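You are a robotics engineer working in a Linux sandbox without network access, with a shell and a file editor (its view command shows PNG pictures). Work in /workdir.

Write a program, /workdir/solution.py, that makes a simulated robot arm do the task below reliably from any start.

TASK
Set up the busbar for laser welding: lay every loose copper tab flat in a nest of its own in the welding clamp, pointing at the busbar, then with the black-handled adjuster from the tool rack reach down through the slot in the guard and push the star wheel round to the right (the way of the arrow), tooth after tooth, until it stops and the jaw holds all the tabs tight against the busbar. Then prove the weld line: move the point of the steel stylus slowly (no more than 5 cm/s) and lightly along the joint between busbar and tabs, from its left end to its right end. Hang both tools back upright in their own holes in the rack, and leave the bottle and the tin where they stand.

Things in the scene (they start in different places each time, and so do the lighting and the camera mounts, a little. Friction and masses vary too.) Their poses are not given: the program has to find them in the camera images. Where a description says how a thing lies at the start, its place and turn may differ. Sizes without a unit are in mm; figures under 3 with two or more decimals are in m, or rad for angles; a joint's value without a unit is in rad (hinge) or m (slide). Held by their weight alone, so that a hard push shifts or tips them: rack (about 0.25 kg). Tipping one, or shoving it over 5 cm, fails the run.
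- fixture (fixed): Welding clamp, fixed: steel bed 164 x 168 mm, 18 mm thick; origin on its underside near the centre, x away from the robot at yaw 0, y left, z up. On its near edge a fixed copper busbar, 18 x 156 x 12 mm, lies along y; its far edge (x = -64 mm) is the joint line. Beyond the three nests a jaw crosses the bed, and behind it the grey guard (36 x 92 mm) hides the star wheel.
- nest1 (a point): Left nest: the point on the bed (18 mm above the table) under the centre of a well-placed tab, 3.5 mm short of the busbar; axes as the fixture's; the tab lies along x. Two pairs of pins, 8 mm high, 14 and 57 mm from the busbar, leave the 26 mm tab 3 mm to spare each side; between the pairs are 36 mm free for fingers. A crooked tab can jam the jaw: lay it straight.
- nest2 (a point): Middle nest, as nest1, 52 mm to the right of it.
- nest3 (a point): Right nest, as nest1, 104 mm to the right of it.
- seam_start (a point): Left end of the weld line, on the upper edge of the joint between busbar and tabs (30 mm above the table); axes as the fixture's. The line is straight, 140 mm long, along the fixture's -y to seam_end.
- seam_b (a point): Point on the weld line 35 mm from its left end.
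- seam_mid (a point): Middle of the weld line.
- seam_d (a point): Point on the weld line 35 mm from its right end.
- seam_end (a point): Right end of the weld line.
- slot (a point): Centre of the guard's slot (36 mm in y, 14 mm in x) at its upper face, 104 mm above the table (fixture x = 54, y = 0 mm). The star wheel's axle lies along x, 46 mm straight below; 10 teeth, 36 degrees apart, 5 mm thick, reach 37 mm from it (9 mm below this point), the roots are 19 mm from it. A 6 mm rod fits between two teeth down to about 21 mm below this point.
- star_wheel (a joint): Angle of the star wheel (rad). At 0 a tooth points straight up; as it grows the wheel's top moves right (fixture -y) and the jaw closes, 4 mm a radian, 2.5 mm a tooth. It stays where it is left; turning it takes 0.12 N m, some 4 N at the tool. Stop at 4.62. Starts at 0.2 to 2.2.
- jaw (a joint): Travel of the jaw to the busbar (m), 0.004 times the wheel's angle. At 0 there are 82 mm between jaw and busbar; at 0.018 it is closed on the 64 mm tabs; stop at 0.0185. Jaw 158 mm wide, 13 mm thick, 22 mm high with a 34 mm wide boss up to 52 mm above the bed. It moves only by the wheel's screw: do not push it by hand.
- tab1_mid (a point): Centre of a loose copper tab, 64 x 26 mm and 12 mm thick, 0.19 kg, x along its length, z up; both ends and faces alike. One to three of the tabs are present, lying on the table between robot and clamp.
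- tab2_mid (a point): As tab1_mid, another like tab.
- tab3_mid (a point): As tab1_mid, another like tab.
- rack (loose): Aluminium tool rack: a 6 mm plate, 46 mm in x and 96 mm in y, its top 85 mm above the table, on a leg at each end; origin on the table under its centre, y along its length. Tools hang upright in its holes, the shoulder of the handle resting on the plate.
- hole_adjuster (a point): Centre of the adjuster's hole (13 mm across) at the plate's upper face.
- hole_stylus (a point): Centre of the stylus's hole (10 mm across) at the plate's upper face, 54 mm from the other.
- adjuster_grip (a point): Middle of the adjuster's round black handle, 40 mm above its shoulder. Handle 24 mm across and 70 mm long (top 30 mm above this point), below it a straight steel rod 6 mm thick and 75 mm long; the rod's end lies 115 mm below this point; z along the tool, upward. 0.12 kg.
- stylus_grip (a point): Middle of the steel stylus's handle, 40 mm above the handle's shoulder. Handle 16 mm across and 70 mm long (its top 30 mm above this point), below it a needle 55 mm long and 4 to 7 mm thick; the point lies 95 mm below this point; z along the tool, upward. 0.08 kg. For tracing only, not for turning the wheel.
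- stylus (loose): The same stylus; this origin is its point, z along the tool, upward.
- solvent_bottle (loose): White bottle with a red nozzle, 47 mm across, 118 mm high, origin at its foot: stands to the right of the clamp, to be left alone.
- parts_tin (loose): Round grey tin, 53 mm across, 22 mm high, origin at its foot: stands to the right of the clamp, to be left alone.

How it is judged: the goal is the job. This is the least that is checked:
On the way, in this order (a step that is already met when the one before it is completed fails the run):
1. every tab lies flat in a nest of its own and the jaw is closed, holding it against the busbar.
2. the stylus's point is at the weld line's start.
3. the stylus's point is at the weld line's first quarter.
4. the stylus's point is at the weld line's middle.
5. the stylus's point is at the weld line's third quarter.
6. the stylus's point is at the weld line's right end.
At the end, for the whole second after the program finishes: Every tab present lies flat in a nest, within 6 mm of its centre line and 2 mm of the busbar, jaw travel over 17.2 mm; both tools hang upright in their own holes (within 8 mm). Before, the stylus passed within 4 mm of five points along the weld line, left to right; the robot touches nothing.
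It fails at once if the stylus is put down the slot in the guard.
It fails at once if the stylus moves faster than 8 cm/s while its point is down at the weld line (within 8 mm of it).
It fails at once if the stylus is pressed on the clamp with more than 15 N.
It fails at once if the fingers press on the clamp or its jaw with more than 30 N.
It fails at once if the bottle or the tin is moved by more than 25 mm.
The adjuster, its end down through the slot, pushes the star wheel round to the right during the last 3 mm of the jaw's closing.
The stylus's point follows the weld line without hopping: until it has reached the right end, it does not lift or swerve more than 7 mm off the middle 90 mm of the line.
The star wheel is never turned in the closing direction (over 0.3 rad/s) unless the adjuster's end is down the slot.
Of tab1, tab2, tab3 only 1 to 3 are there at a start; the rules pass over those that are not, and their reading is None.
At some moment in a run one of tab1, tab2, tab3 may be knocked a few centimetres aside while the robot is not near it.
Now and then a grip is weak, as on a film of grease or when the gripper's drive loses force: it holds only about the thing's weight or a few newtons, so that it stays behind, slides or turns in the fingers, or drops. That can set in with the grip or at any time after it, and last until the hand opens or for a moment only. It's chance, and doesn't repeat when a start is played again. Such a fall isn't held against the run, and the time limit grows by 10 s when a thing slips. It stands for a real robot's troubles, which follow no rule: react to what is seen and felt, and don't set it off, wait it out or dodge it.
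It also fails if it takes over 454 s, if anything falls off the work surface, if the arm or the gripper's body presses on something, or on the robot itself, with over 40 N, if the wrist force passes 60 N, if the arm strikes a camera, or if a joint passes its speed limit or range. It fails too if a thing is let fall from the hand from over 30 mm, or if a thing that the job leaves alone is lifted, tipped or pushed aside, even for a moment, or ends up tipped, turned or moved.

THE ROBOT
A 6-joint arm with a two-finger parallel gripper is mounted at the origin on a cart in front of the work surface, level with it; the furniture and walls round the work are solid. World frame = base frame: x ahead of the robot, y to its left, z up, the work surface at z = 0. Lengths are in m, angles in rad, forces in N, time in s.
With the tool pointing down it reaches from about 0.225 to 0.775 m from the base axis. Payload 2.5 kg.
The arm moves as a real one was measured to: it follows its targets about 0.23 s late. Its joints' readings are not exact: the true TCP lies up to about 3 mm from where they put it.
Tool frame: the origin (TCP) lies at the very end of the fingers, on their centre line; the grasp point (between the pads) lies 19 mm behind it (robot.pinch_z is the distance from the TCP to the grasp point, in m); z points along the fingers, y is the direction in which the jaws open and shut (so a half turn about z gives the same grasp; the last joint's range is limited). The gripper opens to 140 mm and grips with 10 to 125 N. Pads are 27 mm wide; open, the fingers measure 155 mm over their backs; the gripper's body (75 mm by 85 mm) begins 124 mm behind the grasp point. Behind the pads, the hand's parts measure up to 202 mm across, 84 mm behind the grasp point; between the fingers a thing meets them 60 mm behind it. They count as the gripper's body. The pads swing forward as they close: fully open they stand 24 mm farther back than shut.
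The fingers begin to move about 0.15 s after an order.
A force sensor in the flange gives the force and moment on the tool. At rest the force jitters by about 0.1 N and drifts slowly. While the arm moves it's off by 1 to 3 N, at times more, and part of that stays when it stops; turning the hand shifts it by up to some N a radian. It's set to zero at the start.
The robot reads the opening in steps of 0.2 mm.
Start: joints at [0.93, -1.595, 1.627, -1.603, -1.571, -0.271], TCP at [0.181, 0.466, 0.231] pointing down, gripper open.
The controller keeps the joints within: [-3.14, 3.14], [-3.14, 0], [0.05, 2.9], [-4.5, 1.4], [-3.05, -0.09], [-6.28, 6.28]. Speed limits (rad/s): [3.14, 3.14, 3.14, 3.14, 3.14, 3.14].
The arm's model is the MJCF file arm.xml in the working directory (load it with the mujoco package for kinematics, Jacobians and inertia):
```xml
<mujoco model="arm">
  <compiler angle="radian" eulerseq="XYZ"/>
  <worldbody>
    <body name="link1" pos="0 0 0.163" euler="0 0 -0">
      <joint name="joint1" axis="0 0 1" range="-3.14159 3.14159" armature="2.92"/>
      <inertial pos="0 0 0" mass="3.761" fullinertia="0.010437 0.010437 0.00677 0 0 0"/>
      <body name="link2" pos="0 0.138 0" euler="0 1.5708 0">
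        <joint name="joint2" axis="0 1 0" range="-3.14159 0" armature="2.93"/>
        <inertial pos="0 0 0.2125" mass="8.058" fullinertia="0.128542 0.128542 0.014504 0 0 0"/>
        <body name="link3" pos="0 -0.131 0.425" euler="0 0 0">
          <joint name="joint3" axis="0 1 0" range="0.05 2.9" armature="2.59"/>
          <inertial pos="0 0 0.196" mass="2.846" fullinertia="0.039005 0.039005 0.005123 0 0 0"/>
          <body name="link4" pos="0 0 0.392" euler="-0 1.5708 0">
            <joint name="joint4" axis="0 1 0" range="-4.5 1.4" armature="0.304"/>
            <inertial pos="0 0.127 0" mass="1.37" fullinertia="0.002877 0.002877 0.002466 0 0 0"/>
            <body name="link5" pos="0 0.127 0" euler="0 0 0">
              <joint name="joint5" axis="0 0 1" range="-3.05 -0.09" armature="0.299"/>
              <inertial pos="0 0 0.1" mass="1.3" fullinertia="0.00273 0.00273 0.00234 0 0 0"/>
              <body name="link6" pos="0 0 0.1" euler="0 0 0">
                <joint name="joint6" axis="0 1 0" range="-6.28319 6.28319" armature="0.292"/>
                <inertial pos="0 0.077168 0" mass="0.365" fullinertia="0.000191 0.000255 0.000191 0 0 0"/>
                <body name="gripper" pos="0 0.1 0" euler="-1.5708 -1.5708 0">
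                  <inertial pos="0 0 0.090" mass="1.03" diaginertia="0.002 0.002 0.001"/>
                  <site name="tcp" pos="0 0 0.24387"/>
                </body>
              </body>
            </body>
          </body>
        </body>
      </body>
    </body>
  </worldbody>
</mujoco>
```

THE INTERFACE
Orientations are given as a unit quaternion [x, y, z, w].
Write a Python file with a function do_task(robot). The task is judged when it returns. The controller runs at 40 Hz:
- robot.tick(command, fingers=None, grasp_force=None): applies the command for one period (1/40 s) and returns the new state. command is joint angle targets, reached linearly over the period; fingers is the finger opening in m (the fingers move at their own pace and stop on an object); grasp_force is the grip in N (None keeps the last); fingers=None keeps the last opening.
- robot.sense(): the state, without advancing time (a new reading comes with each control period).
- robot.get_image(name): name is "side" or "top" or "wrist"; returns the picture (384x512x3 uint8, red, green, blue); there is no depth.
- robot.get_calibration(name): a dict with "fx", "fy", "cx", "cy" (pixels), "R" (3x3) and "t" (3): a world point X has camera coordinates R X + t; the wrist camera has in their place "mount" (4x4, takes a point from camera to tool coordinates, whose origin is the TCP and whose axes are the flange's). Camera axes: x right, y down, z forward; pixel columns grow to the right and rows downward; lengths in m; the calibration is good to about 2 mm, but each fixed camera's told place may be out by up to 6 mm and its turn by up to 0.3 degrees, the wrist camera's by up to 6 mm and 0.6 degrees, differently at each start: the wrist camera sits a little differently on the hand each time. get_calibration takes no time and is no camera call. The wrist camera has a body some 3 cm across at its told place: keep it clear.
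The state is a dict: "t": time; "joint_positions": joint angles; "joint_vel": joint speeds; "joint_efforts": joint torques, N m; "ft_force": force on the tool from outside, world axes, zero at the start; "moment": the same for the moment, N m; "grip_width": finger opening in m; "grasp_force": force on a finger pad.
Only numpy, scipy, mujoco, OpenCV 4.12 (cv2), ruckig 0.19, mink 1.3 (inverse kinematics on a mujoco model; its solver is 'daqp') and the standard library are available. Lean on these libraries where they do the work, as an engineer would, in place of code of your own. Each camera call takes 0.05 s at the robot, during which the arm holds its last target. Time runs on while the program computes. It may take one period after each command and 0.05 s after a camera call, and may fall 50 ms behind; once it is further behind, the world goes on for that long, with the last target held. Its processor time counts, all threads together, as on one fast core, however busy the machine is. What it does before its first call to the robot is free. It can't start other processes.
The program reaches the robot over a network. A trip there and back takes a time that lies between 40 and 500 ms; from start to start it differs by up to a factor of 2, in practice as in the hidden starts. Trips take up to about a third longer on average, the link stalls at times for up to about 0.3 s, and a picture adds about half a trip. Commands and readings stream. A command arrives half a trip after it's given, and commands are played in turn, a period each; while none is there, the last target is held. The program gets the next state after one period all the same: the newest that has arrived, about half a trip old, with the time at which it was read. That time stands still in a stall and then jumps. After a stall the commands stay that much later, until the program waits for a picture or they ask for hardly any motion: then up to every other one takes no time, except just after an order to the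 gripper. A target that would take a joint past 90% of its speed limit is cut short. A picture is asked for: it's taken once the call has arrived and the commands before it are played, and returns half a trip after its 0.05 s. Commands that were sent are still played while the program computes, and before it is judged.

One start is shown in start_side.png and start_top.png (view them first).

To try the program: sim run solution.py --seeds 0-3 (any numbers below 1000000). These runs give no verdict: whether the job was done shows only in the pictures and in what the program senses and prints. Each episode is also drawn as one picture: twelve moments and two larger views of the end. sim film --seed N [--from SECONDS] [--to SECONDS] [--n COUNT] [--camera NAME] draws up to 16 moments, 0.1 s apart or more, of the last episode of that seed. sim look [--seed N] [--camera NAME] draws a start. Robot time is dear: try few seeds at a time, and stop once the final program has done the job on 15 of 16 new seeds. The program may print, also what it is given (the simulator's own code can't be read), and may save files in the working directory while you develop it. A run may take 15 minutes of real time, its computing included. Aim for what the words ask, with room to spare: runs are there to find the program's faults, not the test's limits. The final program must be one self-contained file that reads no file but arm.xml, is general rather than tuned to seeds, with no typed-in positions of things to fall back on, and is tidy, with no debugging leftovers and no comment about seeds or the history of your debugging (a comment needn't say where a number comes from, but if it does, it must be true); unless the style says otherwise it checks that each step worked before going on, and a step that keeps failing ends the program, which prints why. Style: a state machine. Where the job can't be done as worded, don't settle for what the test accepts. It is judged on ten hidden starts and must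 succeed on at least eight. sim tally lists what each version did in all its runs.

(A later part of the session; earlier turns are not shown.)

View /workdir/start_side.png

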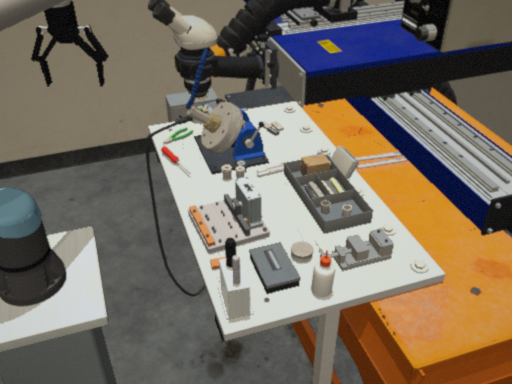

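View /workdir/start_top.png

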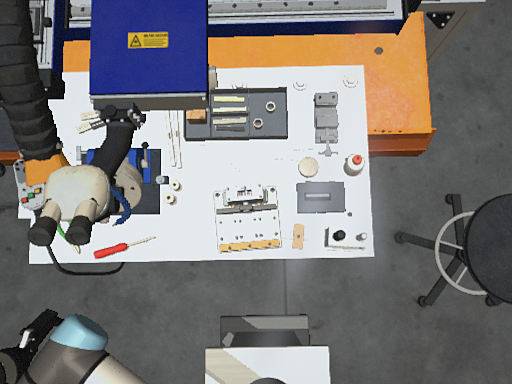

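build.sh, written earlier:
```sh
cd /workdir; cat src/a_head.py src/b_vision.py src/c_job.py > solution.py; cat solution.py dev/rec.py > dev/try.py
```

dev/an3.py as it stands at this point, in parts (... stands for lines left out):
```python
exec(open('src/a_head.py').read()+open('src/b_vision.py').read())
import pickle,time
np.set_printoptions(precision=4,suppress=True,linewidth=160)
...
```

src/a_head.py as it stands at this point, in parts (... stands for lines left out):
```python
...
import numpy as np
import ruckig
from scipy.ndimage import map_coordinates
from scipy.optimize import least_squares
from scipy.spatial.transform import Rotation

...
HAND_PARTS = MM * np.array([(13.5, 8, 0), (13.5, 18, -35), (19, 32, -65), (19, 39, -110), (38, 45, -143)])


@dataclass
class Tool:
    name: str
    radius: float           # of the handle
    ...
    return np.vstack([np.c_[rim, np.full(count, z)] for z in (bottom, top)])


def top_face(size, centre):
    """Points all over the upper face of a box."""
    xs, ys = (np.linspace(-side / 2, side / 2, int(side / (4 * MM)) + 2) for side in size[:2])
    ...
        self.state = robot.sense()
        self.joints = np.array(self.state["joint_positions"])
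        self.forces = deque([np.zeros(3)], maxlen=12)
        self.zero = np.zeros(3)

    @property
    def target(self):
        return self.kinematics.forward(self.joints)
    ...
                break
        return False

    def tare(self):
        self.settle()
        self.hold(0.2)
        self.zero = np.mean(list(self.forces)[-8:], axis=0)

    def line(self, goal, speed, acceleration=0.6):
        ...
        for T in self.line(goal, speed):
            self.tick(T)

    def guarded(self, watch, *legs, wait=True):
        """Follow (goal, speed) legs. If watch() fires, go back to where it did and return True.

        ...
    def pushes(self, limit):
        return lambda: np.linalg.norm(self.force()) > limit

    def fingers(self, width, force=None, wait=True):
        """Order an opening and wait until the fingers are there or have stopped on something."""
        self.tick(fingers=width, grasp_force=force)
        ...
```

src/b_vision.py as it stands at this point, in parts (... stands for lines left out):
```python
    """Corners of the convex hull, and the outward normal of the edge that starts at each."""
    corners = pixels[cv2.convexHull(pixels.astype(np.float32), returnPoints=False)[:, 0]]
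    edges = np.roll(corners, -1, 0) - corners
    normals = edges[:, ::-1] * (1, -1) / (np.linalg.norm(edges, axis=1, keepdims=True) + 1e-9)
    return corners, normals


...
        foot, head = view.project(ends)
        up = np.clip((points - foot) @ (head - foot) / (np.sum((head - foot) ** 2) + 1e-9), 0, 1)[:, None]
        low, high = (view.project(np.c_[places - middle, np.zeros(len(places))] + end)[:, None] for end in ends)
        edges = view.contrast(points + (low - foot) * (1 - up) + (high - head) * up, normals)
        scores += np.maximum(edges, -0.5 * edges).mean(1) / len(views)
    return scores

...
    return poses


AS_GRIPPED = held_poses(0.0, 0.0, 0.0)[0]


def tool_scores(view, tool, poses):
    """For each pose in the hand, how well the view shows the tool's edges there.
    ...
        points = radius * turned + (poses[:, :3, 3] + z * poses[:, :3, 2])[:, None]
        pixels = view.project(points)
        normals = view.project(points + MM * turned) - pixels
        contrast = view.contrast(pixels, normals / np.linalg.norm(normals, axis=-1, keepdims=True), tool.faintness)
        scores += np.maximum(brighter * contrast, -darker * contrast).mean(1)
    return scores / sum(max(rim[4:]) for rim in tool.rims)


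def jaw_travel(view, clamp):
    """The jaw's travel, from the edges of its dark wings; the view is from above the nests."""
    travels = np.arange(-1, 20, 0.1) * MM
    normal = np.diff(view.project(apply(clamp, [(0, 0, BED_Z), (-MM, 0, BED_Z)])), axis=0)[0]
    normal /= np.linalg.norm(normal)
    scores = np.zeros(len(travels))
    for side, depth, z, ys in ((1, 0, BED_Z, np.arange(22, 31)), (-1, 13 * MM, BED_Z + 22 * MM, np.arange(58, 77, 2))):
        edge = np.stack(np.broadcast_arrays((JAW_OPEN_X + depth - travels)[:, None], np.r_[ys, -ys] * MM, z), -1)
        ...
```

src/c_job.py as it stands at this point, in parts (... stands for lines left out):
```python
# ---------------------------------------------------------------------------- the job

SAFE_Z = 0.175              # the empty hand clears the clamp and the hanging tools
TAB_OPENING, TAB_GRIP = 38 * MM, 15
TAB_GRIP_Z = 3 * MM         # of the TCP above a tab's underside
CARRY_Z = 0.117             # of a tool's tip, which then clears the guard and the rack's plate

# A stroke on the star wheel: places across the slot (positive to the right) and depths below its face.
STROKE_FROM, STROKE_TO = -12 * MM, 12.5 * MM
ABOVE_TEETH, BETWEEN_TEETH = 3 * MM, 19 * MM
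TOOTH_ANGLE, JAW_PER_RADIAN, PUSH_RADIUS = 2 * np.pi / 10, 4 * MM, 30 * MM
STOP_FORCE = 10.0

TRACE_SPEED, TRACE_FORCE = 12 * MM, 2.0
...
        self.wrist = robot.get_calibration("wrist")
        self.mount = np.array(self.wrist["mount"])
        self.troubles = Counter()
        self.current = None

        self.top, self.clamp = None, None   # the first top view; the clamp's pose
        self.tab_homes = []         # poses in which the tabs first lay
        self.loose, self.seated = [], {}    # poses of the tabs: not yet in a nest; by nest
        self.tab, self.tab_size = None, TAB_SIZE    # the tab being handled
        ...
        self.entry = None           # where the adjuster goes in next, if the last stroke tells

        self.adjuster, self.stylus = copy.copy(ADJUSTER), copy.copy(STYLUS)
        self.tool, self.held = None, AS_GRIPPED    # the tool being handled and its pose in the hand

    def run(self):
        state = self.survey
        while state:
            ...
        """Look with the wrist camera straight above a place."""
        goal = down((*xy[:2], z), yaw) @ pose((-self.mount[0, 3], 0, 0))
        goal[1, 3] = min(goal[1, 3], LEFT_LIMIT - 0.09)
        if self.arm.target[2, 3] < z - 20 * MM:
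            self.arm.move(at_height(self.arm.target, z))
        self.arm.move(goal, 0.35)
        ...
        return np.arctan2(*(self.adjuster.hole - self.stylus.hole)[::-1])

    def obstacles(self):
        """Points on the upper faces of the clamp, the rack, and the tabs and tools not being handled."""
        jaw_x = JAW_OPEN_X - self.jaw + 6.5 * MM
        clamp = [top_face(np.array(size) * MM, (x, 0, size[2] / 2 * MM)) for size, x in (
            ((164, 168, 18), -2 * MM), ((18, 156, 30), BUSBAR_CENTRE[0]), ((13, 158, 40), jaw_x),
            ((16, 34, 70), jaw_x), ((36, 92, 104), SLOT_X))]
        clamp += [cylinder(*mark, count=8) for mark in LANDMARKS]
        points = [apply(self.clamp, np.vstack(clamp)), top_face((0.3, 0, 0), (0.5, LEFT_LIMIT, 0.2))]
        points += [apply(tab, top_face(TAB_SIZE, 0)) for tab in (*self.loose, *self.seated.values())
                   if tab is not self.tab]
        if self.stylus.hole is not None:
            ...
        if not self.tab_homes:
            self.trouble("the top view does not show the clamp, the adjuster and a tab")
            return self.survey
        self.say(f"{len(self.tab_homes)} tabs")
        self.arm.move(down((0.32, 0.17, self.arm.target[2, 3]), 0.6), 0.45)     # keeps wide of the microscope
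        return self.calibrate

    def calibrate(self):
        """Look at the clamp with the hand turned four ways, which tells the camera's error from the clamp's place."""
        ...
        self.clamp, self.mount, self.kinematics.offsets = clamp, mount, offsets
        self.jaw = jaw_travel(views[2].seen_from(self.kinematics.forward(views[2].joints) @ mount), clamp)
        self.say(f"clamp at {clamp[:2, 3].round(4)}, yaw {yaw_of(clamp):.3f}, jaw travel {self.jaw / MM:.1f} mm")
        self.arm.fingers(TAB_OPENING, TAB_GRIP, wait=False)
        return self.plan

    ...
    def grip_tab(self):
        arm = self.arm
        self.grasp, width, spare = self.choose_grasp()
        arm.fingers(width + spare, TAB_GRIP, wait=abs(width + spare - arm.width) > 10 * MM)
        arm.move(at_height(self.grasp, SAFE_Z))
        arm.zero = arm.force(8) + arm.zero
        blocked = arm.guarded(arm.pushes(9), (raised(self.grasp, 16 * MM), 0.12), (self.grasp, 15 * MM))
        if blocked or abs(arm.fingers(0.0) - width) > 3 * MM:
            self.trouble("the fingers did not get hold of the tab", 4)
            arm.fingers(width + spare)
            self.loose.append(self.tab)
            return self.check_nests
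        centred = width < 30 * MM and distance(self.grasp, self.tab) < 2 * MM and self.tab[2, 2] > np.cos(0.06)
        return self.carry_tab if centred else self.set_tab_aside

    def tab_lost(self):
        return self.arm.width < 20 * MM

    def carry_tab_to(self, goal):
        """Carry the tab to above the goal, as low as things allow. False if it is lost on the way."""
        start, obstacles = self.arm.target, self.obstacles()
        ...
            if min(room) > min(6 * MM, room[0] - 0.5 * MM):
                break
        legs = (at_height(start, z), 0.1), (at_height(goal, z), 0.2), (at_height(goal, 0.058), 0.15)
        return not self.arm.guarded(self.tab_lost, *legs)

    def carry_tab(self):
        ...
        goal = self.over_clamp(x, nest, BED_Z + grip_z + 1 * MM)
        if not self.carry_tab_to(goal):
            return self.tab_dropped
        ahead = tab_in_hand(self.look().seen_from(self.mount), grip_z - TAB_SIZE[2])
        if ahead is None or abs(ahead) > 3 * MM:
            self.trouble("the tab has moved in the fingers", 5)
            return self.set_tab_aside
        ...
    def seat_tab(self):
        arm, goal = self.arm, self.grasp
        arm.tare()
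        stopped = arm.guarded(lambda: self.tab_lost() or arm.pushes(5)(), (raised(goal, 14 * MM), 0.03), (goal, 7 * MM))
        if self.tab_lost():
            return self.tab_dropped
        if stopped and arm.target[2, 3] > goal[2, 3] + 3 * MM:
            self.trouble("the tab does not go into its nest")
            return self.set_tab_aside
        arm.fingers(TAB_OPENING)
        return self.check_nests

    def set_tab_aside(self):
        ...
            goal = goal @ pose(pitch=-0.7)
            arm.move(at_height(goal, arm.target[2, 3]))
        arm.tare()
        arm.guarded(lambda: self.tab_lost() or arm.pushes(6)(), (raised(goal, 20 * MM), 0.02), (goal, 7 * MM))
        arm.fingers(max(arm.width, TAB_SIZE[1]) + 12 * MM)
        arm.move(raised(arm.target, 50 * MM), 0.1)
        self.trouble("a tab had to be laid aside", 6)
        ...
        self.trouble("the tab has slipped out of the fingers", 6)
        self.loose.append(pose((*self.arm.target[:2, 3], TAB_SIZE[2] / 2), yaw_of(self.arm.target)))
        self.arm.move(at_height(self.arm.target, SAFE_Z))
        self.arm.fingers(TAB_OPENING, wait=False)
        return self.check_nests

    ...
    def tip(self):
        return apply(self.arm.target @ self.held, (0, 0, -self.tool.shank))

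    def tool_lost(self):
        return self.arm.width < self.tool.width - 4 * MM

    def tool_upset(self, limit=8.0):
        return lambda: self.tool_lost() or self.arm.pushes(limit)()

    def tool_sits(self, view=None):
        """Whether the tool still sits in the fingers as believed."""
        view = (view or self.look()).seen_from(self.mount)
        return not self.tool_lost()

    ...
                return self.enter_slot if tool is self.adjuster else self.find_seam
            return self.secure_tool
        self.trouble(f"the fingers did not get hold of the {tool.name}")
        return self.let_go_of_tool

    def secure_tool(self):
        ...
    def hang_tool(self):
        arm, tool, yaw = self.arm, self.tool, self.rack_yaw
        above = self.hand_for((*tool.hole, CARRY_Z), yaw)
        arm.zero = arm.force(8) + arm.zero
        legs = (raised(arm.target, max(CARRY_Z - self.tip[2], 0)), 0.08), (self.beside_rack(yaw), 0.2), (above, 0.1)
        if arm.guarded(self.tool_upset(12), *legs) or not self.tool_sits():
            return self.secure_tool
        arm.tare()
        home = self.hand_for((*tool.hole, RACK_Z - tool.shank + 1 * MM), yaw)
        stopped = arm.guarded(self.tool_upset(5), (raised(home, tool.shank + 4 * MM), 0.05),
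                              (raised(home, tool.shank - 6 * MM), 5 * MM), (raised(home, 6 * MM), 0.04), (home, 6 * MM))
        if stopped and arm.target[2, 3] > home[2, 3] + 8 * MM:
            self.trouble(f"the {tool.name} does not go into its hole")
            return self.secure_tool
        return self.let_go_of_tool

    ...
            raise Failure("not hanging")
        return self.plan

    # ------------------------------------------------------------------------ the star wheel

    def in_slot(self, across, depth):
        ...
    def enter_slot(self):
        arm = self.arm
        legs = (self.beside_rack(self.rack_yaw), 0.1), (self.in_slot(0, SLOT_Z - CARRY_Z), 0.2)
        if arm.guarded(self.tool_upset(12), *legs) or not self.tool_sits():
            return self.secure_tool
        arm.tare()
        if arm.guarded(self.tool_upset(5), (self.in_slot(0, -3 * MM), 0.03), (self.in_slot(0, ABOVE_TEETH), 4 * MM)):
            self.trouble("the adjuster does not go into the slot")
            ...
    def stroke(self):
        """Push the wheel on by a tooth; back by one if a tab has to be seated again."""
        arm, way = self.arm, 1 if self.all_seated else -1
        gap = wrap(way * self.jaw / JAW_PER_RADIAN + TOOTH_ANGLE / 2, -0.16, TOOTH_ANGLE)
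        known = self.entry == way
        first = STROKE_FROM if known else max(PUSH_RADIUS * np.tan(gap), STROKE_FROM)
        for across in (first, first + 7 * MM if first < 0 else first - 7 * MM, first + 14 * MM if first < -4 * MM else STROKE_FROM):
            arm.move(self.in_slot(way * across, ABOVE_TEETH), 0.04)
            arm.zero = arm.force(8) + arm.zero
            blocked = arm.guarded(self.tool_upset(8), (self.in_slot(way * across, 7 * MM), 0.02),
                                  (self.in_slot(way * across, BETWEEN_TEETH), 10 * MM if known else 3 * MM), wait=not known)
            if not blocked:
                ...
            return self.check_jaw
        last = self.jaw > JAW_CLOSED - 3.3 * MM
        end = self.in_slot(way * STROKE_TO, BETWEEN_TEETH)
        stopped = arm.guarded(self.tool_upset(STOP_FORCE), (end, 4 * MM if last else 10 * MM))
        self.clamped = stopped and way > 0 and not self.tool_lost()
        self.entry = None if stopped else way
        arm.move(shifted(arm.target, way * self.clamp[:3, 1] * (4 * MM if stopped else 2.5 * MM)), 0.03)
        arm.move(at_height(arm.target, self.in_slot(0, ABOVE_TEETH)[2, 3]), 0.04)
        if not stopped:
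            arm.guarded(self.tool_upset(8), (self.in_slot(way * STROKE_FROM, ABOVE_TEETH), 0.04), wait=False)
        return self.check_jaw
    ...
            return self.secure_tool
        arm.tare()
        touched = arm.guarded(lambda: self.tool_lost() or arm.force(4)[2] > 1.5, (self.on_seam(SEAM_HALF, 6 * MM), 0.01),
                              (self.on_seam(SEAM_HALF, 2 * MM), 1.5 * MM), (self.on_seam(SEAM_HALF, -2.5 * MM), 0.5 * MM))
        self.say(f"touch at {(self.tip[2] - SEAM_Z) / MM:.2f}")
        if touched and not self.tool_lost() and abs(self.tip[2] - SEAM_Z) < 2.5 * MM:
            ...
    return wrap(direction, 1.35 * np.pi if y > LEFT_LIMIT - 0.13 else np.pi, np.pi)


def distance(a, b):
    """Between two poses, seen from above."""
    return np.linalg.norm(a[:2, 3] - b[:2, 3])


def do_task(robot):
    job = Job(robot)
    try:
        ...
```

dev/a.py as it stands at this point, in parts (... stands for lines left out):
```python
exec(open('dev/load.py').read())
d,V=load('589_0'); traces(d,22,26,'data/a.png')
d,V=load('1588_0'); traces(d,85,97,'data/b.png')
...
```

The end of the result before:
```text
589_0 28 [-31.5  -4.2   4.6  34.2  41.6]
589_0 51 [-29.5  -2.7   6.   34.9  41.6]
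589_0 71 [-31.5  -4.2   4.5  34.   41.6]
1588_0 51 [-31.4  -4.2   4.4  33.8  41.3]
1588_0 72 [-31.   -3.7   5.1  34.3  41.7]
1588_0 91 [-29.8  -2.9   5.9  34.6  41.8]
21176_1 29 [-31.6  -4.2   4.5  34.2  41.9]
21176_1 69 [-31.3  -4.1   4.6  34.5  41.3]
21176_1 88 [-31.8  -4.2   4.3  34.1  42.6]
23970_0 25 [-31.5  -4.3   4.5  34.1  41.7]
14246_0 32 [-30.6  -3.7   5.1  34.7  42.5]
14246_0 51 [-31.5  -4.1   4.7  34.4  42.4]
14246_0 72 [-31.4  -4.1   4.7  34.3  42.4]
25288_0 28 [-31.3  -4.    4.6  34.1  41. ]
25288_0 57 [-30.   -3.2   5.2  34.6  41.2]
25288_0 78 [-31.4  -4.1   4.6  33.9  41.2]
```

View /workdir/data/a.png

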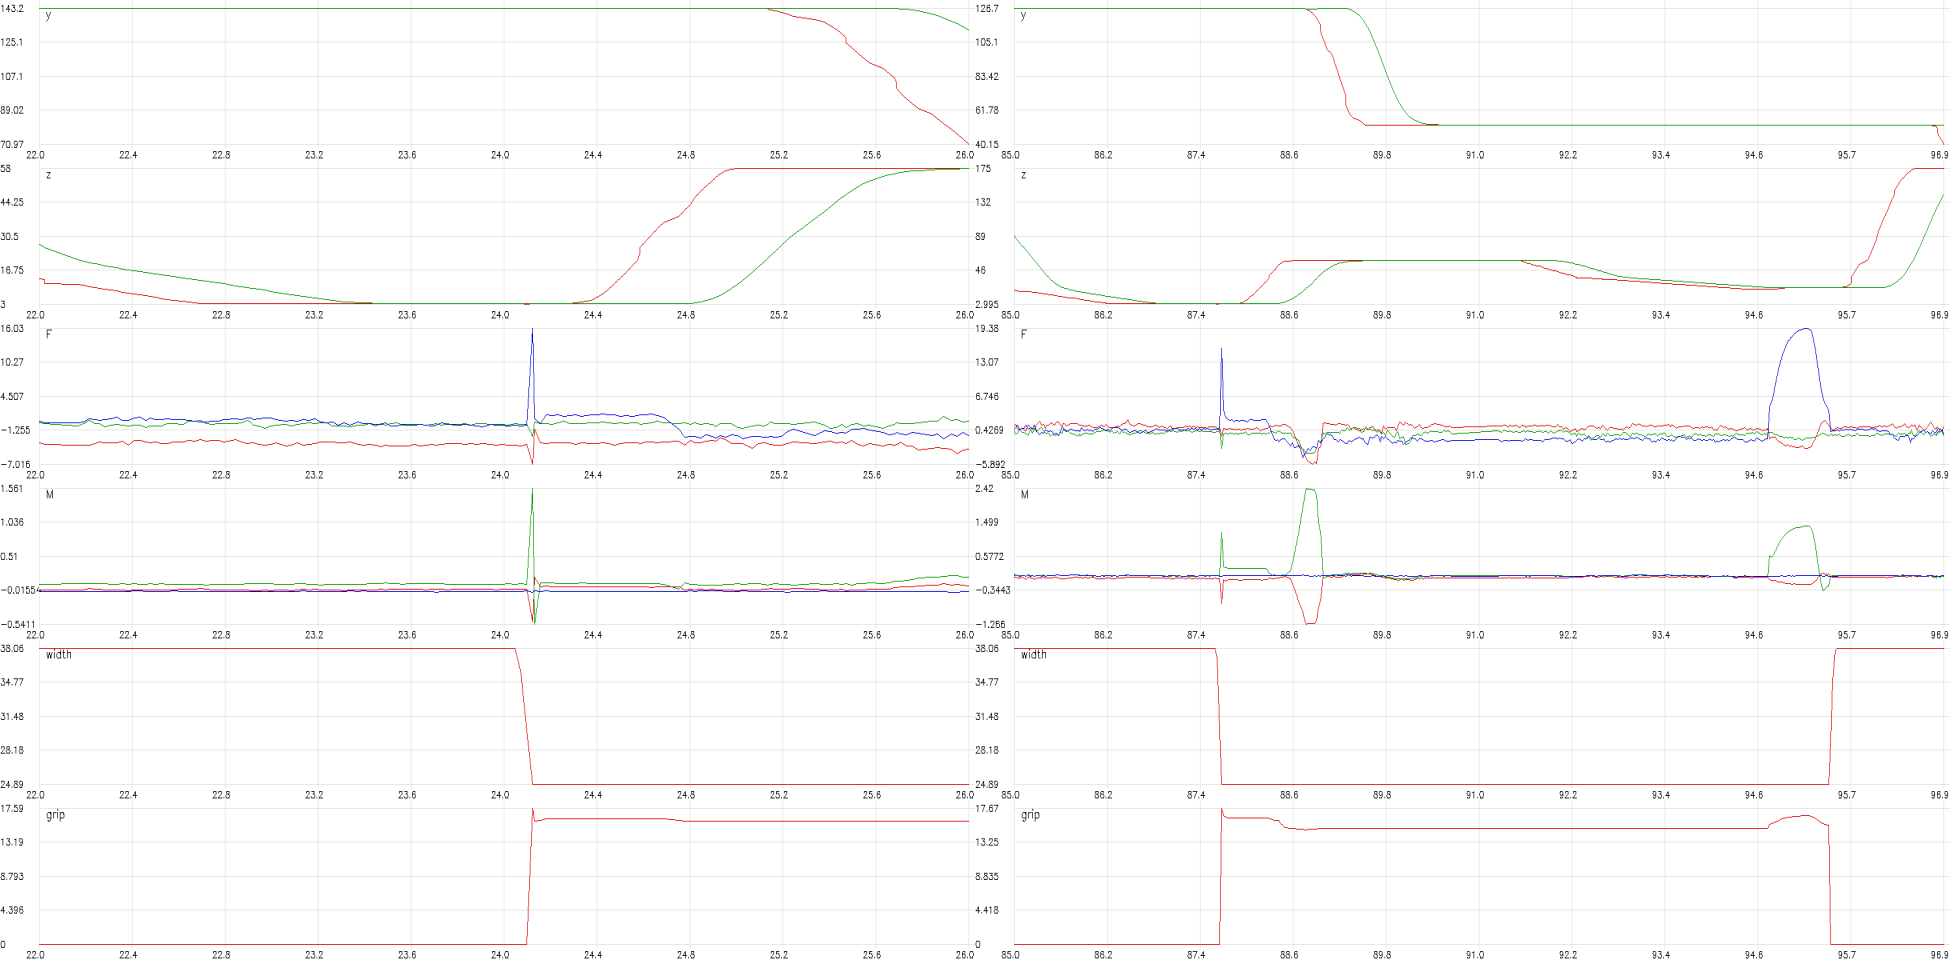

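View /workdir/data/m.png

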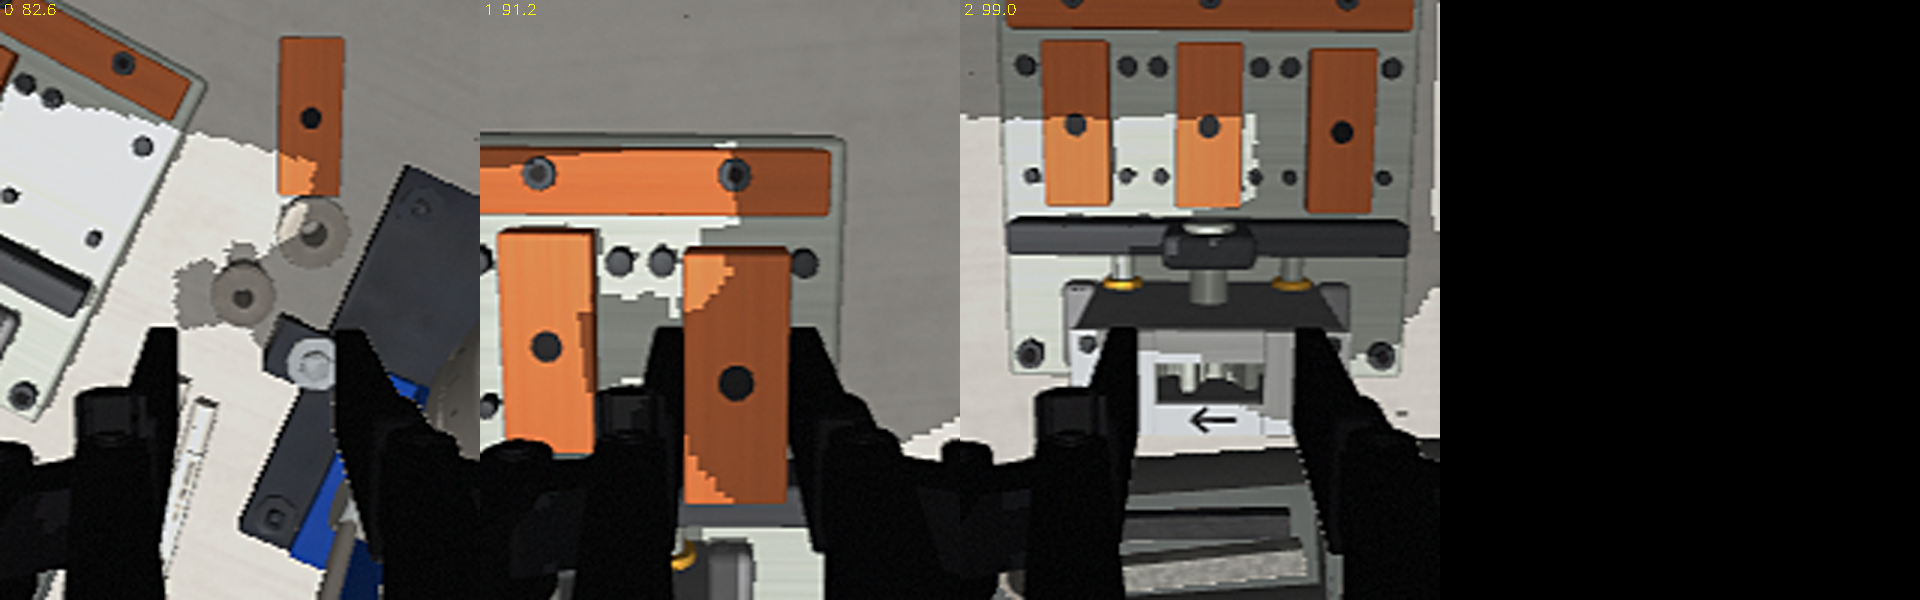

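```bash
cd /workdir; python3 - <<'E'
s=open('src/a_head.py').read()
a=s.index("    def guarded("); b=s.index("    def fingers(")
s=s[:a]+'''    def guarded(self, limit, *legs, wait=True, along=None):
        """Follow (goal, speed) legs; True if stopped by a force over the limit or by losing the load.

        After a force the hand goes back to where it was felt. The readings lag behind the commands,
        so the end of a move is watched only if it is waited for.
        """
        def pushed():
            return (np.linalg.norm(self.force()) if along is None else self.force(4) @ along) > limit

        def stop():
            return pushed() or self.lost()

        for T in itertools.chain.from_iterable(self.line(*leg) for leg in legs):
            self.tick(T)
            if stop():
                break
        else:
            if not (wait and self.settle(stop)):
                return False
        if not self.lost():
            self.move(self.actual, 0.1)
        return True

    def lost(self):
        return self.width < self.load_width - 4 * MM

    def grip(self, width, force=None):
        """Close the fingers; True if they stop on something about this wide."""
        held = abs(self.fingers(0.0, force) - width) < 3 * MM
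        self.load_width = width if held else 0.0
        return held

    def release(self, width, force=None, wait=True):
        self.load_width = 0.0
        self.fingers(width, force, wait)

    def reachable(self, goal):
        joints = self.joints
        try:
            for T in list(self.line(goal, 1.0))[::4] + [goal]:
                joints = self.kinematics.inverse(T, joints)
        except Failure:
            return False
        return -2.8 < joints[4] < -0.35

'''+s[b:]
s=s.replace('''        self.zero = np.zeros(3)
''','''        self.zero = np.zeros(3)
        self.load_width = 0.0       # of the thing in the fingers
''')
s=s.replace('''    def tare(self):
        self.settle()
        self.hold(0.2)
''','''    def tare(self, settle=True):
        if settle:
            self.settle()
            self.hold(0.2)
''')
s=s.replace('''def top_face(''','''def unit(vectors):
    return vectors / (np.linalg.norm(vectors, axis=-1, keepdims=True) + 1e-12)


def heading(yaw):
    return np.array([np.cos(yaw), np.sin(yaw), 0.0])


def distance(a, b):
    """Between two poses, seen from above."""
    return np.linalg.norm(a[:2, 3] - b[:2, 3])


def top_face(''')
s=s.replace("from scipy.optimize import least_squares","from scipy.optimize import differential_evolution, least_squares")
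open('src/a_head.py','w').write(s)

s=open('src/b_vision.py').read()
s=s.replace("normals / np.linalg.norm(normals, axis=-1, keepdims=True), tool.faintness","unit(normals), tool.faintness")
s=s.replace("normals = edges[:, ::-1] * (1, -1) / (np.linalg.norm(edges, axis=1, keepdims=True) + 1e-9)\n    return corners, normals","return corners, unit(edges[:, ::-1] * (1, -1))")
s=s.replace('''    normal = np.diff(view.project(apply(clamp, [(0, 0, BED_Z), (-MM, 0, BED_Z)])), axis=0)[0]
    normal /= np.linalg.norm(normal)
''','''    normal = unit(np.diff(view.project(apply(clamp, [(0, 0, BED_Z), (-MM, 0, BED_Z)])), axis=0)[0])
''')
s=s.replace('''AS_GRIPPED = held_poses(0.0, 0.0, 0.0)[0]
''','''AS_GRIPPED = held_poses(0.0, 0.0, 0.0)[0]
HELD_POSES = held_poses(np.arange(-16, 57, 1.0) * MM, np.arange(-0.5, 0.505, 0.01), 0.0)
''')
s=s.replace('''def jaw_travel(''','''def still_held(view, tool, held):
    """Whether the view shows the tool where it is believed to be in the hand, as well as anywhere else."""
    nudges = itertools.product((-0.6 * MM, 0, 0.6 * MM), (-MM, 0, MM), (-0.006, 0, 0.006))
    near = np.array([held @ pose((x, 0, z), pitch=turn) for x, z, turn in nudges])
    return tool_scores(view, tool, near).max() > tool_scores(view, tool, HELD_POSES).max() - 0.1


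def find_held(views, tool):
    """The tool's pose in the hand; where the views leave it open, a slide is likelier than a turn."""
    scores = np.mean([tool_scores(view, tool, HELD_POSES) for view in views], axis=0)
    return HELD_POSES[np.argmax(scores - 0.3 * np.abs(HELD_POSES[:, 0, 2]))]


def changed_places(before, after):
    """Pixels of the larger patches, other than copper, in which two top views differ."""
    change = after.log - before.log
    change = np.abs(cv2.GaussianBlur(change - np.median(change), (0, 0), 1))
    patches = blobs((change > 0.15) & ~grown((before.copper() > 0) | (after.copper() > 0), 2), 25)
    patches = [(mask, centre) for mask, centre in patches if in_work_area(after.on_plane(centre, 0))]
    return [centre for mask, centre in sorted(patches, key=lambda patch: -change[patch[0]].sum())]


def fallen_scores(views, tool, middles, yaws, slopes, blur=1.0):
    """How well the views show a tool with its handle's middle at these points and its top turned these ways."""
    axes = np.c_[np.cos(yaws) * np.cos(slopes), np.sin(yaws) * np.cos(slopes), np.sin(slopes)][:, None]
    r, rod = tool.radius - 0.3 * MM, min(3 * MM, tool.radius / 3.2)
    # Points on its outline: along and across the tool, and the same for the outward normal.
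    edge = [(h, side * r, 0, side) for h in np.linspace(4, 58, 6) * MM for side in (1, -1)]
    edge += [(h, side * rod, 0, side) for h in np.linspace(0.15, 0.75, 4) * -tool.shank for side in (1, -1)]
    edge += [(HANDLE_LENGTH, side * r / 4, 1, 0) for side in (1, 0, -1)] + [(0, side * 0.7 * r, -1, 0) for side in (1, -1)]
    along, across, out_along, out_across = np.array(edge).T[..., None]
    scores = np.zeros(len(middles))
    for view in views:
        sideways = unit(np.cross(axes, middles[:, None] - view.camera[:3, 3]))
        points = middles[:, None] + (along - HANDLE_LENGTH / 2) * axes + across * sideways
        pixels = view.project(points)
        normals = unit(view.project(points + MM * (out_along * axes + out_across * sideways)) - pixels)
        contrast = view.contrast(pixels, blur * normals, tool.faintness)
        scores += np.maximum(contrast, -0.3 * contrast).mean(1) / len(views)
    return scores


def find_fallen(views, tool, near):
    """A fallen tool near a place: its pose (origin in its shoulder, x upwards) and its score."""
    bounds = np.array([(near[0] - 0.045, near[0] + 0.045), (near[1] - 0.045, near[1] + 0.045),
                       (tool.radius - 2 * MM, 0.19), (-2 * np.pi, 2 * np.pi), (-0.5, 1.45)])

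    def cost(x, blur=1.0):
        return -fallen_scores(views, tool, x[:3].T, x[3], x[4], blur)

    random = np.random.default_rng(0)
    starts = random.uniform(*bounds.T, (40000, 5))
    starts[:, 3] /= 2
    starts[:15000, 2], starts[:15000, 4] = tool.radius, 0.0         # most often it lies on the table
    starts[15000:30000, 2], starts[15000:30000, 4] = random.uniform((0.015, -0.3), (0.05, 0.3), (15000, 2)).T
    results = [differential_evolution(cost, bounds, init=group[np.argsort(cost(group.T, 2.5))[:40]], rng=0, tol=1e-3,
                                      maxiter=120, polish=False, vectorized=True, updating="deferred")
               for group in np.split(starts, (15000, 30000))]
    best = min(results, key=lambda result: result.fun)
    x, y, z, yaw, slope = best.x
    if z < tool.radius + 3 * MM and abs(slope) < 0.1:
        z, slope = tool.radius, 0.0
    return pose((x, y, z), yaw + np.pi, slope - np.pi / 2) @ pose((0, 0, -HANDLE_LENGTH / 2)), -best.fun


def bottles(top):
    """Where red nozzles stand."""
    red, green, _ = np.moveaxis(top.image, 2, 0)
    places = [top.on_plane(centre, 0.1) for _, centre in blobs((red > 100) & (green < 0.45 * red), 20)]
    return [place[:2] for place in places if in_work_area(place)]


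def jaw_travel(''')
open('src/b_vision.py','w').write(s)

s=open('src/c_job.py').read()
a=s.index('''def distance(a, b):'''); b=s.index("def do_task"); s=s[:a]+s[b:]
s=s.replace("if self.arm.target[2, 3] < z - 20 * MM:","if self.arm.target[2, 3] < min(z, SAFE_Z) - 2 * MM and self.mount_known():").replace(" and self.mount_known()","")
s=s.replace("arm.zero = arm.force(8) + arm.zero","arm.tare(settle=False)")
s=s.replace("self.arm.fingers(TAB_OPENING, TAB_GRIP, wait=False)","self.arm.release(TAB_OPENING, TAB_GRIP, wait=False)")
s=s.replace("arm.fingers(width + spare, TAB_GRIP,","arm.release(width + spare, TAB_GRIP,").replace("arm.fingers(width + spare)","arm.release(width + spare)")
s=s.replace("arm.guarded(arm.pushes(9),","arm.guarded(9,").replace("if blocked or abs(arm.fingers(0.0) - width) > 3 * MM:","if blocked or not arm.grip(self.tab_size[1] if width < 30 * MM else width):")
s=s.replace('''        centred = width''','''        home = min(self.tab_homes, key=lambda home: distance(home, self.tab))
        if self.beside_bed(self.tab[:3, 3]) > 0 and distance(home, self.tab) > 10 * MM:
            back = unit(home[:3, 3] - self.tab[:3, 3])      # off whatever a knock has left it against
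            arm.guarded(9, (shifted(self.grasp, 2 * MM * back + (0, 0, 2 * MM)), 0.01), wait=False)
        centred = width''')
s=s.replace('''    def tab_lost(self):
        return self.arm.width < 20 * MM

''','')
s=s.replace("return not self.arm.guarded(self.tab_lost, *legs)","self.arm.guarded(25, *legs)\n        return not self.arm.lost()")
s=s.replace("arm.guarded(lambda: self.tab_lost() or arm.pushes(5)(), ","arm.guarded(5, ").replace("if self.tab_lost():","if arm.lost():").replace("goal[2, 3] + 3 * MM:","goal[2, 3] + 4.5 * MM:")
s=s.replace("arm.guarded(lambda: self.tab_lost() or arm.pushes(6)(), ","arm.guarded(6, ")
s=s.replace("        arm.fingers(TAB_OPENING)\n","        arm.release(TAB_OPENING)\n").replace("arm.fingers(max(arm.width","arm.release(max(arm.width").replace("self.arm.fingers(TAB_OPENING, wait=False)","self.arm.release(TAB_OPENING, wait=False)")
s=s.replace('''        if ahead is None or abs(ahead) > 3 * MM:''','''        if self.arm.lost():
            return self.tab_dropped
        if ahead is None or abs(ahead) > 3 * MM:''')
s=s.replace('''        points = [apply(self.clamp, np.vstack(clamp)), top_face((0.3, 0, 0), (0.5, LEFT_LIMIT, 0.2))]
''','''        points = [apply(self.clamp, np.vstack(clamp))]
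        points += [top_face((0.4, 0, 0), (0.55, LEFT_LIMIT, z)) for z in (0.2, 0.3, 0.4)]
        points += [cylinder(*place, 0.08, 0.12, 30 * MM) for place in self.bottles]
''').replace('''Points on the upper faces of the clamp, the rack, and the tabs and tools not being handled.''','''Points on top of the things that the hand has to keep clear of.''')
s=s.replace('''        self.say(f"{len(self.tab_homes)} tabs")
        self.arm.move(down((0.32, 0.17, self.arm.target[2, 3]), 0.6), 0.45)     # keeps wide of the microscope
''','''        self.say(f"{len(self.tab_homes)} tabs")
        self.bottles = bottles(top)
        self.arm.move(GATE, 0.45)
''').replace('''        self.tab_homes = []  ''','''        self.bottles = []
        self.tab_homes = []  ''').replace('''TAB_OPENING, TAB_GRIP =''','''GATE = down((0.32, 0.17, 0.23), 0.6)    # on the way between start and table, wide of the welder's head
TAB_OPENING, TAB_GRIP =''').replace('''        self.current = None
''','''        self.current = None
        self.start = self.arm.target
''')
a=s.index("    def tool_lost(self):"); b=s.index("    # ------------------------------------------------------------------------ the star wheel")
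s=s[:a]+'''    def look_at_hand(self):
        return self.look().seen_from(self.mount)

    def tool_sits(self, view=None):
        """Whether the tool is still held firmly, and where it is believed to be."""
        view = view.seen_from(self.mount) if view else self.look_at_hand()
        firm = not self.arm.lost() and self.arm.state["grasp_force"] > 0.5 * self.tool.grip
        return firm and still_held(view, self.tool, self.held)

    def beside_rack(self, yaw):
        """The hand's pose with the tool beside its hole, from where it can pass the other tool."""
        return shifted(self.hand_for((*self.tool.hole, CARRY_Z), yaw), 55 * MM * heading(self.rack_yaw - np.pi / 2))

    def take_tool(self):
        arm, tool = self.arm, self.tool
        arm.release(tool.width + TOOL_SPARE, tool.grip, wait=False)
        self.held, self.picked_up = AS_GRIPPED, False
        grasp = self.hand_for((*tool.stands, RACK_Z - tool.shank), self.rack_yaw)
        arm.move(at_height(arm.target, SAFE_Z))
        arm.move(at_height(grasp, SAFE_Z))
        arm.tare()
        blocked = arm.guarded(7, (raised(grasp, 50 * MM), 0.025), (grasp, 0.07))
        if blocked or not arm.grip(tool.width):
            self.trouble(f"the fingers did not get hold of the {tool.name}")
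            return self.let_go_of_tool
        arm.tare(settle=False)
        if arm.guarded(9, (self.hand_for((*tool.stands, CARRY_Z), self.rack_yaw), 0.08)) or not self.tool_sits():
            return self.secure_tool
        return self.enter_slot if tool is self.adjuster else self.find_seam

    def hanging_yaw(self):
        """The tool's yaw at which the hand, however it has to lean, has room at the rack."""
        obstacles, options = self.obstacles(), []
        for yaw in self.rack_yaw + np.array([0, 1, -1, 2, -2, 3, -3, 4]) * np.pi / 4:
            home = self.hand_for((*self.tool.hole, RACK_Z - self.tool.shank), yaw)
            room = min(clearance(T, self.tool.width + TOOL_SPARE, obstacles) for T in (home, self.beside_rack(yaw)))
            leans_out = max(-home[0, 2], 0)     # the wrist beyond the rack is over the bottle and the tin
            options.append((min(room, 4 * MM) - 0.02 * leans_out - 1e-4 * len(options), yaw))
        for _, yaw in sorted(options, reverse=True):
            if self.arm.reachable(self.beside_rack(yaw)):
                return yaw
        raise Failure(f"the {self.tool.name} cannot be brought to the rack as it is held")

    def hang_tool(self):
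        arm, tool = self.arm, self.tool
        as_gripped = self.held is AS_GRIPPED
        yaw = self.rack_yaw if as_gripped else self.hanging_yaw()
        beside = self.beside_rack(yaw)
        legs = [(raised(arm.target, max(CARRY_Z - self.tip[2], 0)), 0.08)]
        if not as_gripped:      # the hand has to swing, which it does well above things
            legs = [(at_height(T, max(arm.target[2, 3], 0.27)), 0.15) for T in (arm.target, beside)]
        arm.tare(settle=False)
        if arm.guarded(14, *legs, (beside, 0.2), wait=not as_gripped):
            return self.secure_tool
        if not as_gripped and not self.picked_up:
            self.held = self.measure_held()
        # Where it has missed the hole, it tries to either side in the direction in which a tool can turn.
        blocked = f"the {tool.name} does not go into its hole"
        miss = (0, 2.5, -2.5, 5, -5)[self.troubles[blocked]] * MM * heading(yaw)
        home = shifted(self.hand_for((*tool.hole, RACK_Z - tool.shank + 1 * MM), yaw), miss)
        if arm.guarded(14, (raised(home, CARRY_Z - RACK_Z + tool.shank), 0.1)):
            return self.secure_tool
        if not self.picked_up and not self.tool_sits():
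            return self.secure_tool
        arm.tare()
        doubt = (4 if as_gripped else 8) * MM
        stopped = arm.guarded(5, (raised(home, tool.shank + doubt), 0.05), (raised(home, tool.shank - doubt - 2 * MM), 4 * MM),
                              (raised(home, doubt + 2 * MM), 0.04 if as_gripped else 0.015), (home, 4 * MM))
        if stopped and not arm.lost() and arm.target[2, 3] > home[2, 3] + tool.shank / 3:
            self.trouble(blocked, 4)
            return self.hang_tool
        return self.let_go_of_tool

    def let_go_of_tool(self):
        self.arm.release(self.tool.width + TOOL_SPARE)
        self.arm.move(self.arm.target @ pose((0, 0, -70 * MM)), 0.12)
        return self.check_rack

    def check_rack(self):
        """See that both tools hang upright in their holes, and note where exactly."""
        middle = (self.adjuster.hole + self.stylus.hole) / 2
        views, missing = [], [self.adjuster, self.stylus]
        for yaw in (self.rack_yaw, self.rack_yaw + np.pi / 2):
            views.append(self.look_from(middle, yaw))
            for tool in list(missing):
                place, score = find_handle(views, [tool.hole], tool, 6 * MM)
                self.say(f"{tool.name} {((place - tool.hole) / MM).round(1)} {score:.2f}")
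                if score > 0.55:
                    tool.stands = place
                    missing = [other for other in missing if other is not tool]
            if not missing:
                return self.plan
        self.tool = missing[0]
        return self.search_tool

    # ------------------------------------------------------------------------ a tool that has slipped

    def measure_held(self):
        """The tool's pose in the hand, from views with different things behind it."""
        here, views = self.arm.target, []
        for step in (12 * MM, -12 * MM, 0):
            self.arm.move(shifted(here, step * heading(self.rack_yaw)) @ pose((0, 0, -abs(step))))
            views.append(self.look_at_hand())
        return find_held(views, self.tool)

    def secure_tool(self):
        """The tool has moved in the fingers or left them: get it back to the rack, to take it afresh."""
        arm, tool = self.arm, self.tool
        arm.settle()
        self.trouble(f"the {tool.name} has slipped or struck something", 6)
        self.entry = None
        if arm.lost():
            arm.move(raised(arm.target, 20 * MM), 0.1)
            return self.check_rack
        if self.picked_up:
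            return self.hang_tool
        self.held = find_held([self.look_at_hand()], tool)
        self.say(f"held {(self.held[:3, 3] / MM).round(1)} {self.held[0, 2]:.2f}")
        arm.tare(settle=False)
        if np.linalg.norm(self.tip[:2] - tool.hole) < 5 * MM and self.tip[2] < RACK_Z - 8 * MM:
            arm.guarded(6, (raised(arm.target, min(RACK_Z - tool.shank + 3 * MM - self.tip[2], 0)), 0.015))
            return self.let_go_of_tool
        before = self.held[2, 3]
        arm.fingers(0.0, FIRM_GRIP, wait=False)
        if arm.guarded(12, (raised(arm.target, 8 * MM), 0.02)):
            return self.secure_tool
        self.held = find_held([self.look_at_hand()], tool)
        self.say(f"held {(self.held[:3, 3] / MM).round(1)} {self.held[0, 2]:.2f}")
        return self.regrip_tool if self.held[2, 3] - before > 4.5 * MM else self.hang_tool

    def regrip_tool(self):
        """The tool stays behind, standing on its tip: go down over its handle, open briefly and grip again."""
        arm = self.arm
        arm.tare(settle=False)
        arm.guarded(6, (raised(arm.target, GRIP_HEIGHT + 2 * MM - self.held[2, 3]), 6 * MM))
        arm.fingers(self.tool.width + 6 * MM, wait=False)
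        arm.hold(3 * PERIOD)
        arm.fingers(0.0, FIRM_GRIP, wait=False)
        arm.hold(1.2)
        return self.secure_tool

    def search_tool(self):
        """Find a fallen tool: what has changed in the top view is looked at closely."""
        arm, tool = self.arm, self.tool
        self.trouble(f"the {tool.name} is not in the rack", 3)
        arm.release(0.14, wait=False)
        for goal in (at_height(arm.target, 0.23), GATE, self.start):
            arm.move(goal, 0.45)
        arm.settle()
        top = self.look_from_top().seen_from(self.top.camera)
        arm.move(GATE, 0.45)
        places = [top.on_plane(pixel, 20 * MM) for pixel in changed_places(self.top, top)]
        jaw = apply(self.clamp, top_face((0.04, 0.16, 0), (0.015, 0, 0)))[:, :2]
        rack = np.array([self.adjuster.hole, self.stylus.hole])
        places.sort(key=lambda place: np.linalg.norm(np.vstack([jaw, rack]) - place[:2], axis=1).min() < 12 * MM)
        for place in places[:3]:
            views = [self.look_from(place + (-0.02, y, 0), np.pi, 0.22) for y in (0.05, -0.07)]
            self.fallen, score = find_fallen(views, tool, place)
            self.say(f"near {place.round(3)}: {self.fallen[:3, 3].round(4)} {self.fallen[:3, 2].round(2)} score {score:.2f}")
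            if score > 0.55:
                return self.pick_up_tool
        return self.check_rack

    def pick_up_tool(self):
        """Grip a fallen tool by its handle with the hand leaning, so that it can be hung up leaning the other way."""
        arm, tool, obstacles = self.arm, self.tool, self.obstacles()
        axis = self.fallen[:3, 2]
        slope, to_tip = np.arcsin(axis[2]), np.arctan2(-axis[1], -axis[0])
        options = []
        for turn, along, spare in itertools.product((0.8, 0.95, 1.1), (35, 22, 48), (16 * MM, 8 * MM)):
            lean = max(np.pi / 2 - slope - turn, 0)
            lift = max(13.5 * MM * np.sin(lean + slope) + 1.5 * MM - tool.radius, 0) if slope < 0.6 else -20 * MM
            hand = down(apply(self.fallen, (0, 0, along * MM)) + (0, 0, lift), to_tip) @ pose(pitch=lean)
            room = min(clearance(T, tool.width + spare, obstacles) for T in (hand, raised(hand, 0.1)))
            options.append((min(room, 2 * MM) - 1e-5 * len(options), hand, spare))
        for room, hand, spare in sorted(options, key=lambda option: -option[0]):
            if room > -2 * MM and arm.reachable(at_height(hand, 0.22)):
                break
        else:
            raise Failure(f"the {tool.name} has fallen where the hand cannot get at it")
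        arm.release(tool.width + spare, wait=False)
        arm.move(at_height(hand, max(0.22, hand[2, 3] + 0.05)))
        arm.tare()
        if arm.guarded(7, (raised(hand, 40 * MM), 0.1), (raised(hand, 6 * MM), 0.015), (hand, 2 * MM)):
            self.say("the fingers have met something")
        if not arm.grip(tool.width, FIRM_GRIP):
            arm.release(tool.width + spare)
            return self.search_tool
        self.held, self.picked_up = np.linalg.inv(arm.target) @ self.fallen, True
        if slope >= 0.6:    # it stands in the slot or the like, and has to come out along its length
            arm.guarded(12, (shifted(arm.target, 35 * MM * axis), 0.03))
        return self.hang_tool

'''+s[b:]
s=s.replace("arm.guarded(self.tool_upset(12), ","arm.guarded(12, ").replace("arm.guarded(self.tool_upset(5), ","arm.guarded(5, ").replace("arm.guarded(self.tool_upset(8), ","arm.guarded(8, ").replace("self.tool_upset(STOP_FORCE)","STOP_FORCE").replace("self.tool_lost()","arm.lost()")
s=s.replace("arm.guarded(lambda: arm.lost() or arm.force(4)[2] > 1.5, (self.on_seam(SEAM_HALF, 6 * MM), 0.01),","arm.guarded(1.5, (self.on_seam(SEAM_HALF, 6 * MM), 0.01),").replace("(self.on_seam(SEAM_HALF, -2.5 * MM), 0.5 * MM))","(self.on_seam(SEAM_HALF, -2.5 * MM), 0.5 * MM),\n                              along=(0, 0, 1))")
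s=s.replace("TOOTH_ANGLE / 2, -0.16, TOOTH_ANGLE)","TOOTH_ANGLE / 2, -0.05, TOOTH_ANGLE)")
s=s.replace("CARRY_Z = 0.117 ","TOOL_SPARE = 16 * MM        # the fingers open this much wider than a handle\nFIRM_GRIP = 40\nCARRY_Z = 0.117 ")
s=s.replace('''    # the tool being handled and its pose in the hand
''','''    # the tool being handled and its pose in the hand
        self.fallen, self.picked_up = None, False   # its pose if it has fallen; whether it is held as it lay
''')
s=s.replace("return self.look().seen_from(self.mount)\n\n    def tool_sits","return self.look().seen_from(self.mount)\n\n    def tool_sits").replace("tab_in_hand(self.look().seen_from(self.mount),","tab_in_hand(self.look_at_hand(),")
open('src/c_job.py','w').write(s)
s=open('src/a_head.py').read()
s=s.replace("@dataclass\n","@dataclass(eq=False)\n")
open('src/a_head.py','w').write(s)
s=open('src/b_vision.py').read()
s=s.replace("(high - head) * up, normals)\n        scores += np.maximum(edges, -0.5","(high - head) * up, normals, tool.faintness)\n        scores += np.maximum(edges, -0.5")
open('src/b_vision.py','w').write(s)
E
sh dev/build.sh; cat > dev/a.py <<'E'
exec(open('dev/load.py').read())
for key in ('589_0','1588_0','21176_1','23970_0','14246_0','25288_0','24630_0'):
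  d,V=load(key); ct=d['cal']['top'];E=np.eye(4);E[:3,:3]=ct['R'];E[:3,3]=ct['t']; top=View(d['shots'][0]['im'],ct,np.linalg.inv(E)); print(key,bottles(top))
  vs=[v for v in V if v.state in('find_rack',)]
  a=d['holes'][0]; ring=[(find_handle(vs,[g],STYLUS,3*MM)[1],np.linalg.norm(g-d['holes'][1])) for g in a+circle(32)*.054]
  print('  ring best',max(ring)[0].round(2),'false',max(r for r in ring if r[1]>.015)[0].round(2), [round(find_handle([v],[h],t,6*MM)[1],2) for v in V if v.state=='let_go_of_tool' for h,t in zip(d['holes'],(ADJUSTER,STYLUS))])
  for tool,h in zip((ADJUSTER,STYLUS),d['holes']):
   vs=[v for v in V if abs(v.st['grip_width']-tool.width)<0.002 and v.state not in('carry_tab',)]
   if vs: print('  ',tool.name,[int(still_held(v.seen_from(d['mount']),tool,AS_GRIPPED)) for v in vs],[[int(still_held(v.seen_from(d['mount']),tool,held_poses(x*MM,0,0)[0])) for v in vs[:4]] for x in (-3,-5,-8)],'empty hole', round(find_handle(vs[:1],[h+.03*heading(np.arctan2(*(d['holes'][0]-d['holes'][1])[::-1]))[:2]*(1 if tool is ADJUSTER else 0.5)],tool,6*MM)[1],2))
E
python3 dev/a.py
```

```text
589_0 [array([ 0.6195, -0.2443])]
  ring best 0.99 false 0.33 [np.float64(0.99), np.float64(0.98), np.float64(0.99), np.float64(0.99)]
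   adjuster [1, 1, 1, 1, 1, 1, 1, 1, 1, 1, 1, 1] [[0, 0, 0, 0], [0, 0, 0, 0], [0, 0, 0, 0]] empty hole 0.23
   stylus [1, 1, 1, 1] [[0, 0, 0, 0], [0, 0, 0, 0], [0, 0, 0, 0]] empty hole 0.37
1588_0 [array([ 0.5997, -0.2383])]
  ring best 1.0 false 0.38 [np.float64(0.99), np.float64(0.99), np.float64(0.99), np.float64(0.99)]
   adjuster [1, 1, 1, 1, 1, 1, 1, 1, 1] [[0, 0, 0, 0], [0, 0, 0, 0], [0, 0, 0, 0]] empty hole 0.22
   stylus [1, 1, 1, 1] [[0, 0, 0, 0], [0, 0, 0, 0], [0, 0, 0, 0]] empty hole 0.24
21176_1 [array([ 0.6103, -0.2238])]
  ring best 0.75 false 0.36 [np.float64(0.99), np.float64(0.99), np.float64(0.99), np.float64(0.99)]
   adjuster [1, 1, 1, 1, 1, 1, 1, 1, 1, 1] [[0, 0, 0, 0], [0, 0, 0, 0], [0, 0, 0, 0]] empty hole 0.2
   stylus [1, 1, 1, 1] [[0, 0, 0, 0], [0, 0, 0, 0], [0, 0, 0, 0]] empty hole 0.45
23970_0 [array([ 0.6165, -0.243 ])]
  ring best 0.86 false 0.31 [np.float64(0.99), np.float64(0.84), np.float64(0.99), np.float64(0.83)]
   adjuster [1, 1, 1, 1, 1, 1, 1, 1, 1, 1] [[0, 0, 0, 0], [0, 0, 0, 0], [0, 0, 0, 0]] empty hole 0.05
   stylus [1, 1, 1, 1] [[0, 0, 0, 0], [0, 0, 0, 0], [0, 0, 0, 0]] empty hole 0.16
14246_0 [array([ 0.5963, -0.2245])]
  ring best 0.94 false 0.31 []
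   adjuster [1, 1, 1, 1, 1, 1, 1, 1, 1, 1, 1, 1, 1, 1, 1, 1, 1, 1, 1, 1, 1, 1, 1, 1, 1, 1, 1, 1, 1, 1, 1] [[0, 0, 0, 0], [0, 0, 0, 0], [0, 0, 0, 0]] empty hole 0.1
25288_0 [array([ 0.6048, -0.2228])]
  ring best 1.0 false 0.35 []
   adjuster [1, 1, 1, 1, 1, 1, 1, 1, 1, 1, 1, 1, 1, 1, 1, 1, 1, 1, 1, 1, 1, 1, 1, 1, 1, 1] [[0, 0, 0, 0], [0, 0, 0, 0], [0, 0, 0, 0]] empty hole 0.13
24630_0 [array([ 0.5986, -0.2322])]
  ring best 0.99 false 0.37 []
   adjuster [1, 1, 1, 1, 1, 1, 1, 1, 1, 1, 1, 1, 1, 1, 1, 1, 1, 1, 1, 1, 1, 1, 1, 1, 1, 1, 1, 1] [[0, 0, 0, 0], [0, 0, 0, 0], [0, 0, 0, 0]] empty hole 0.24
```

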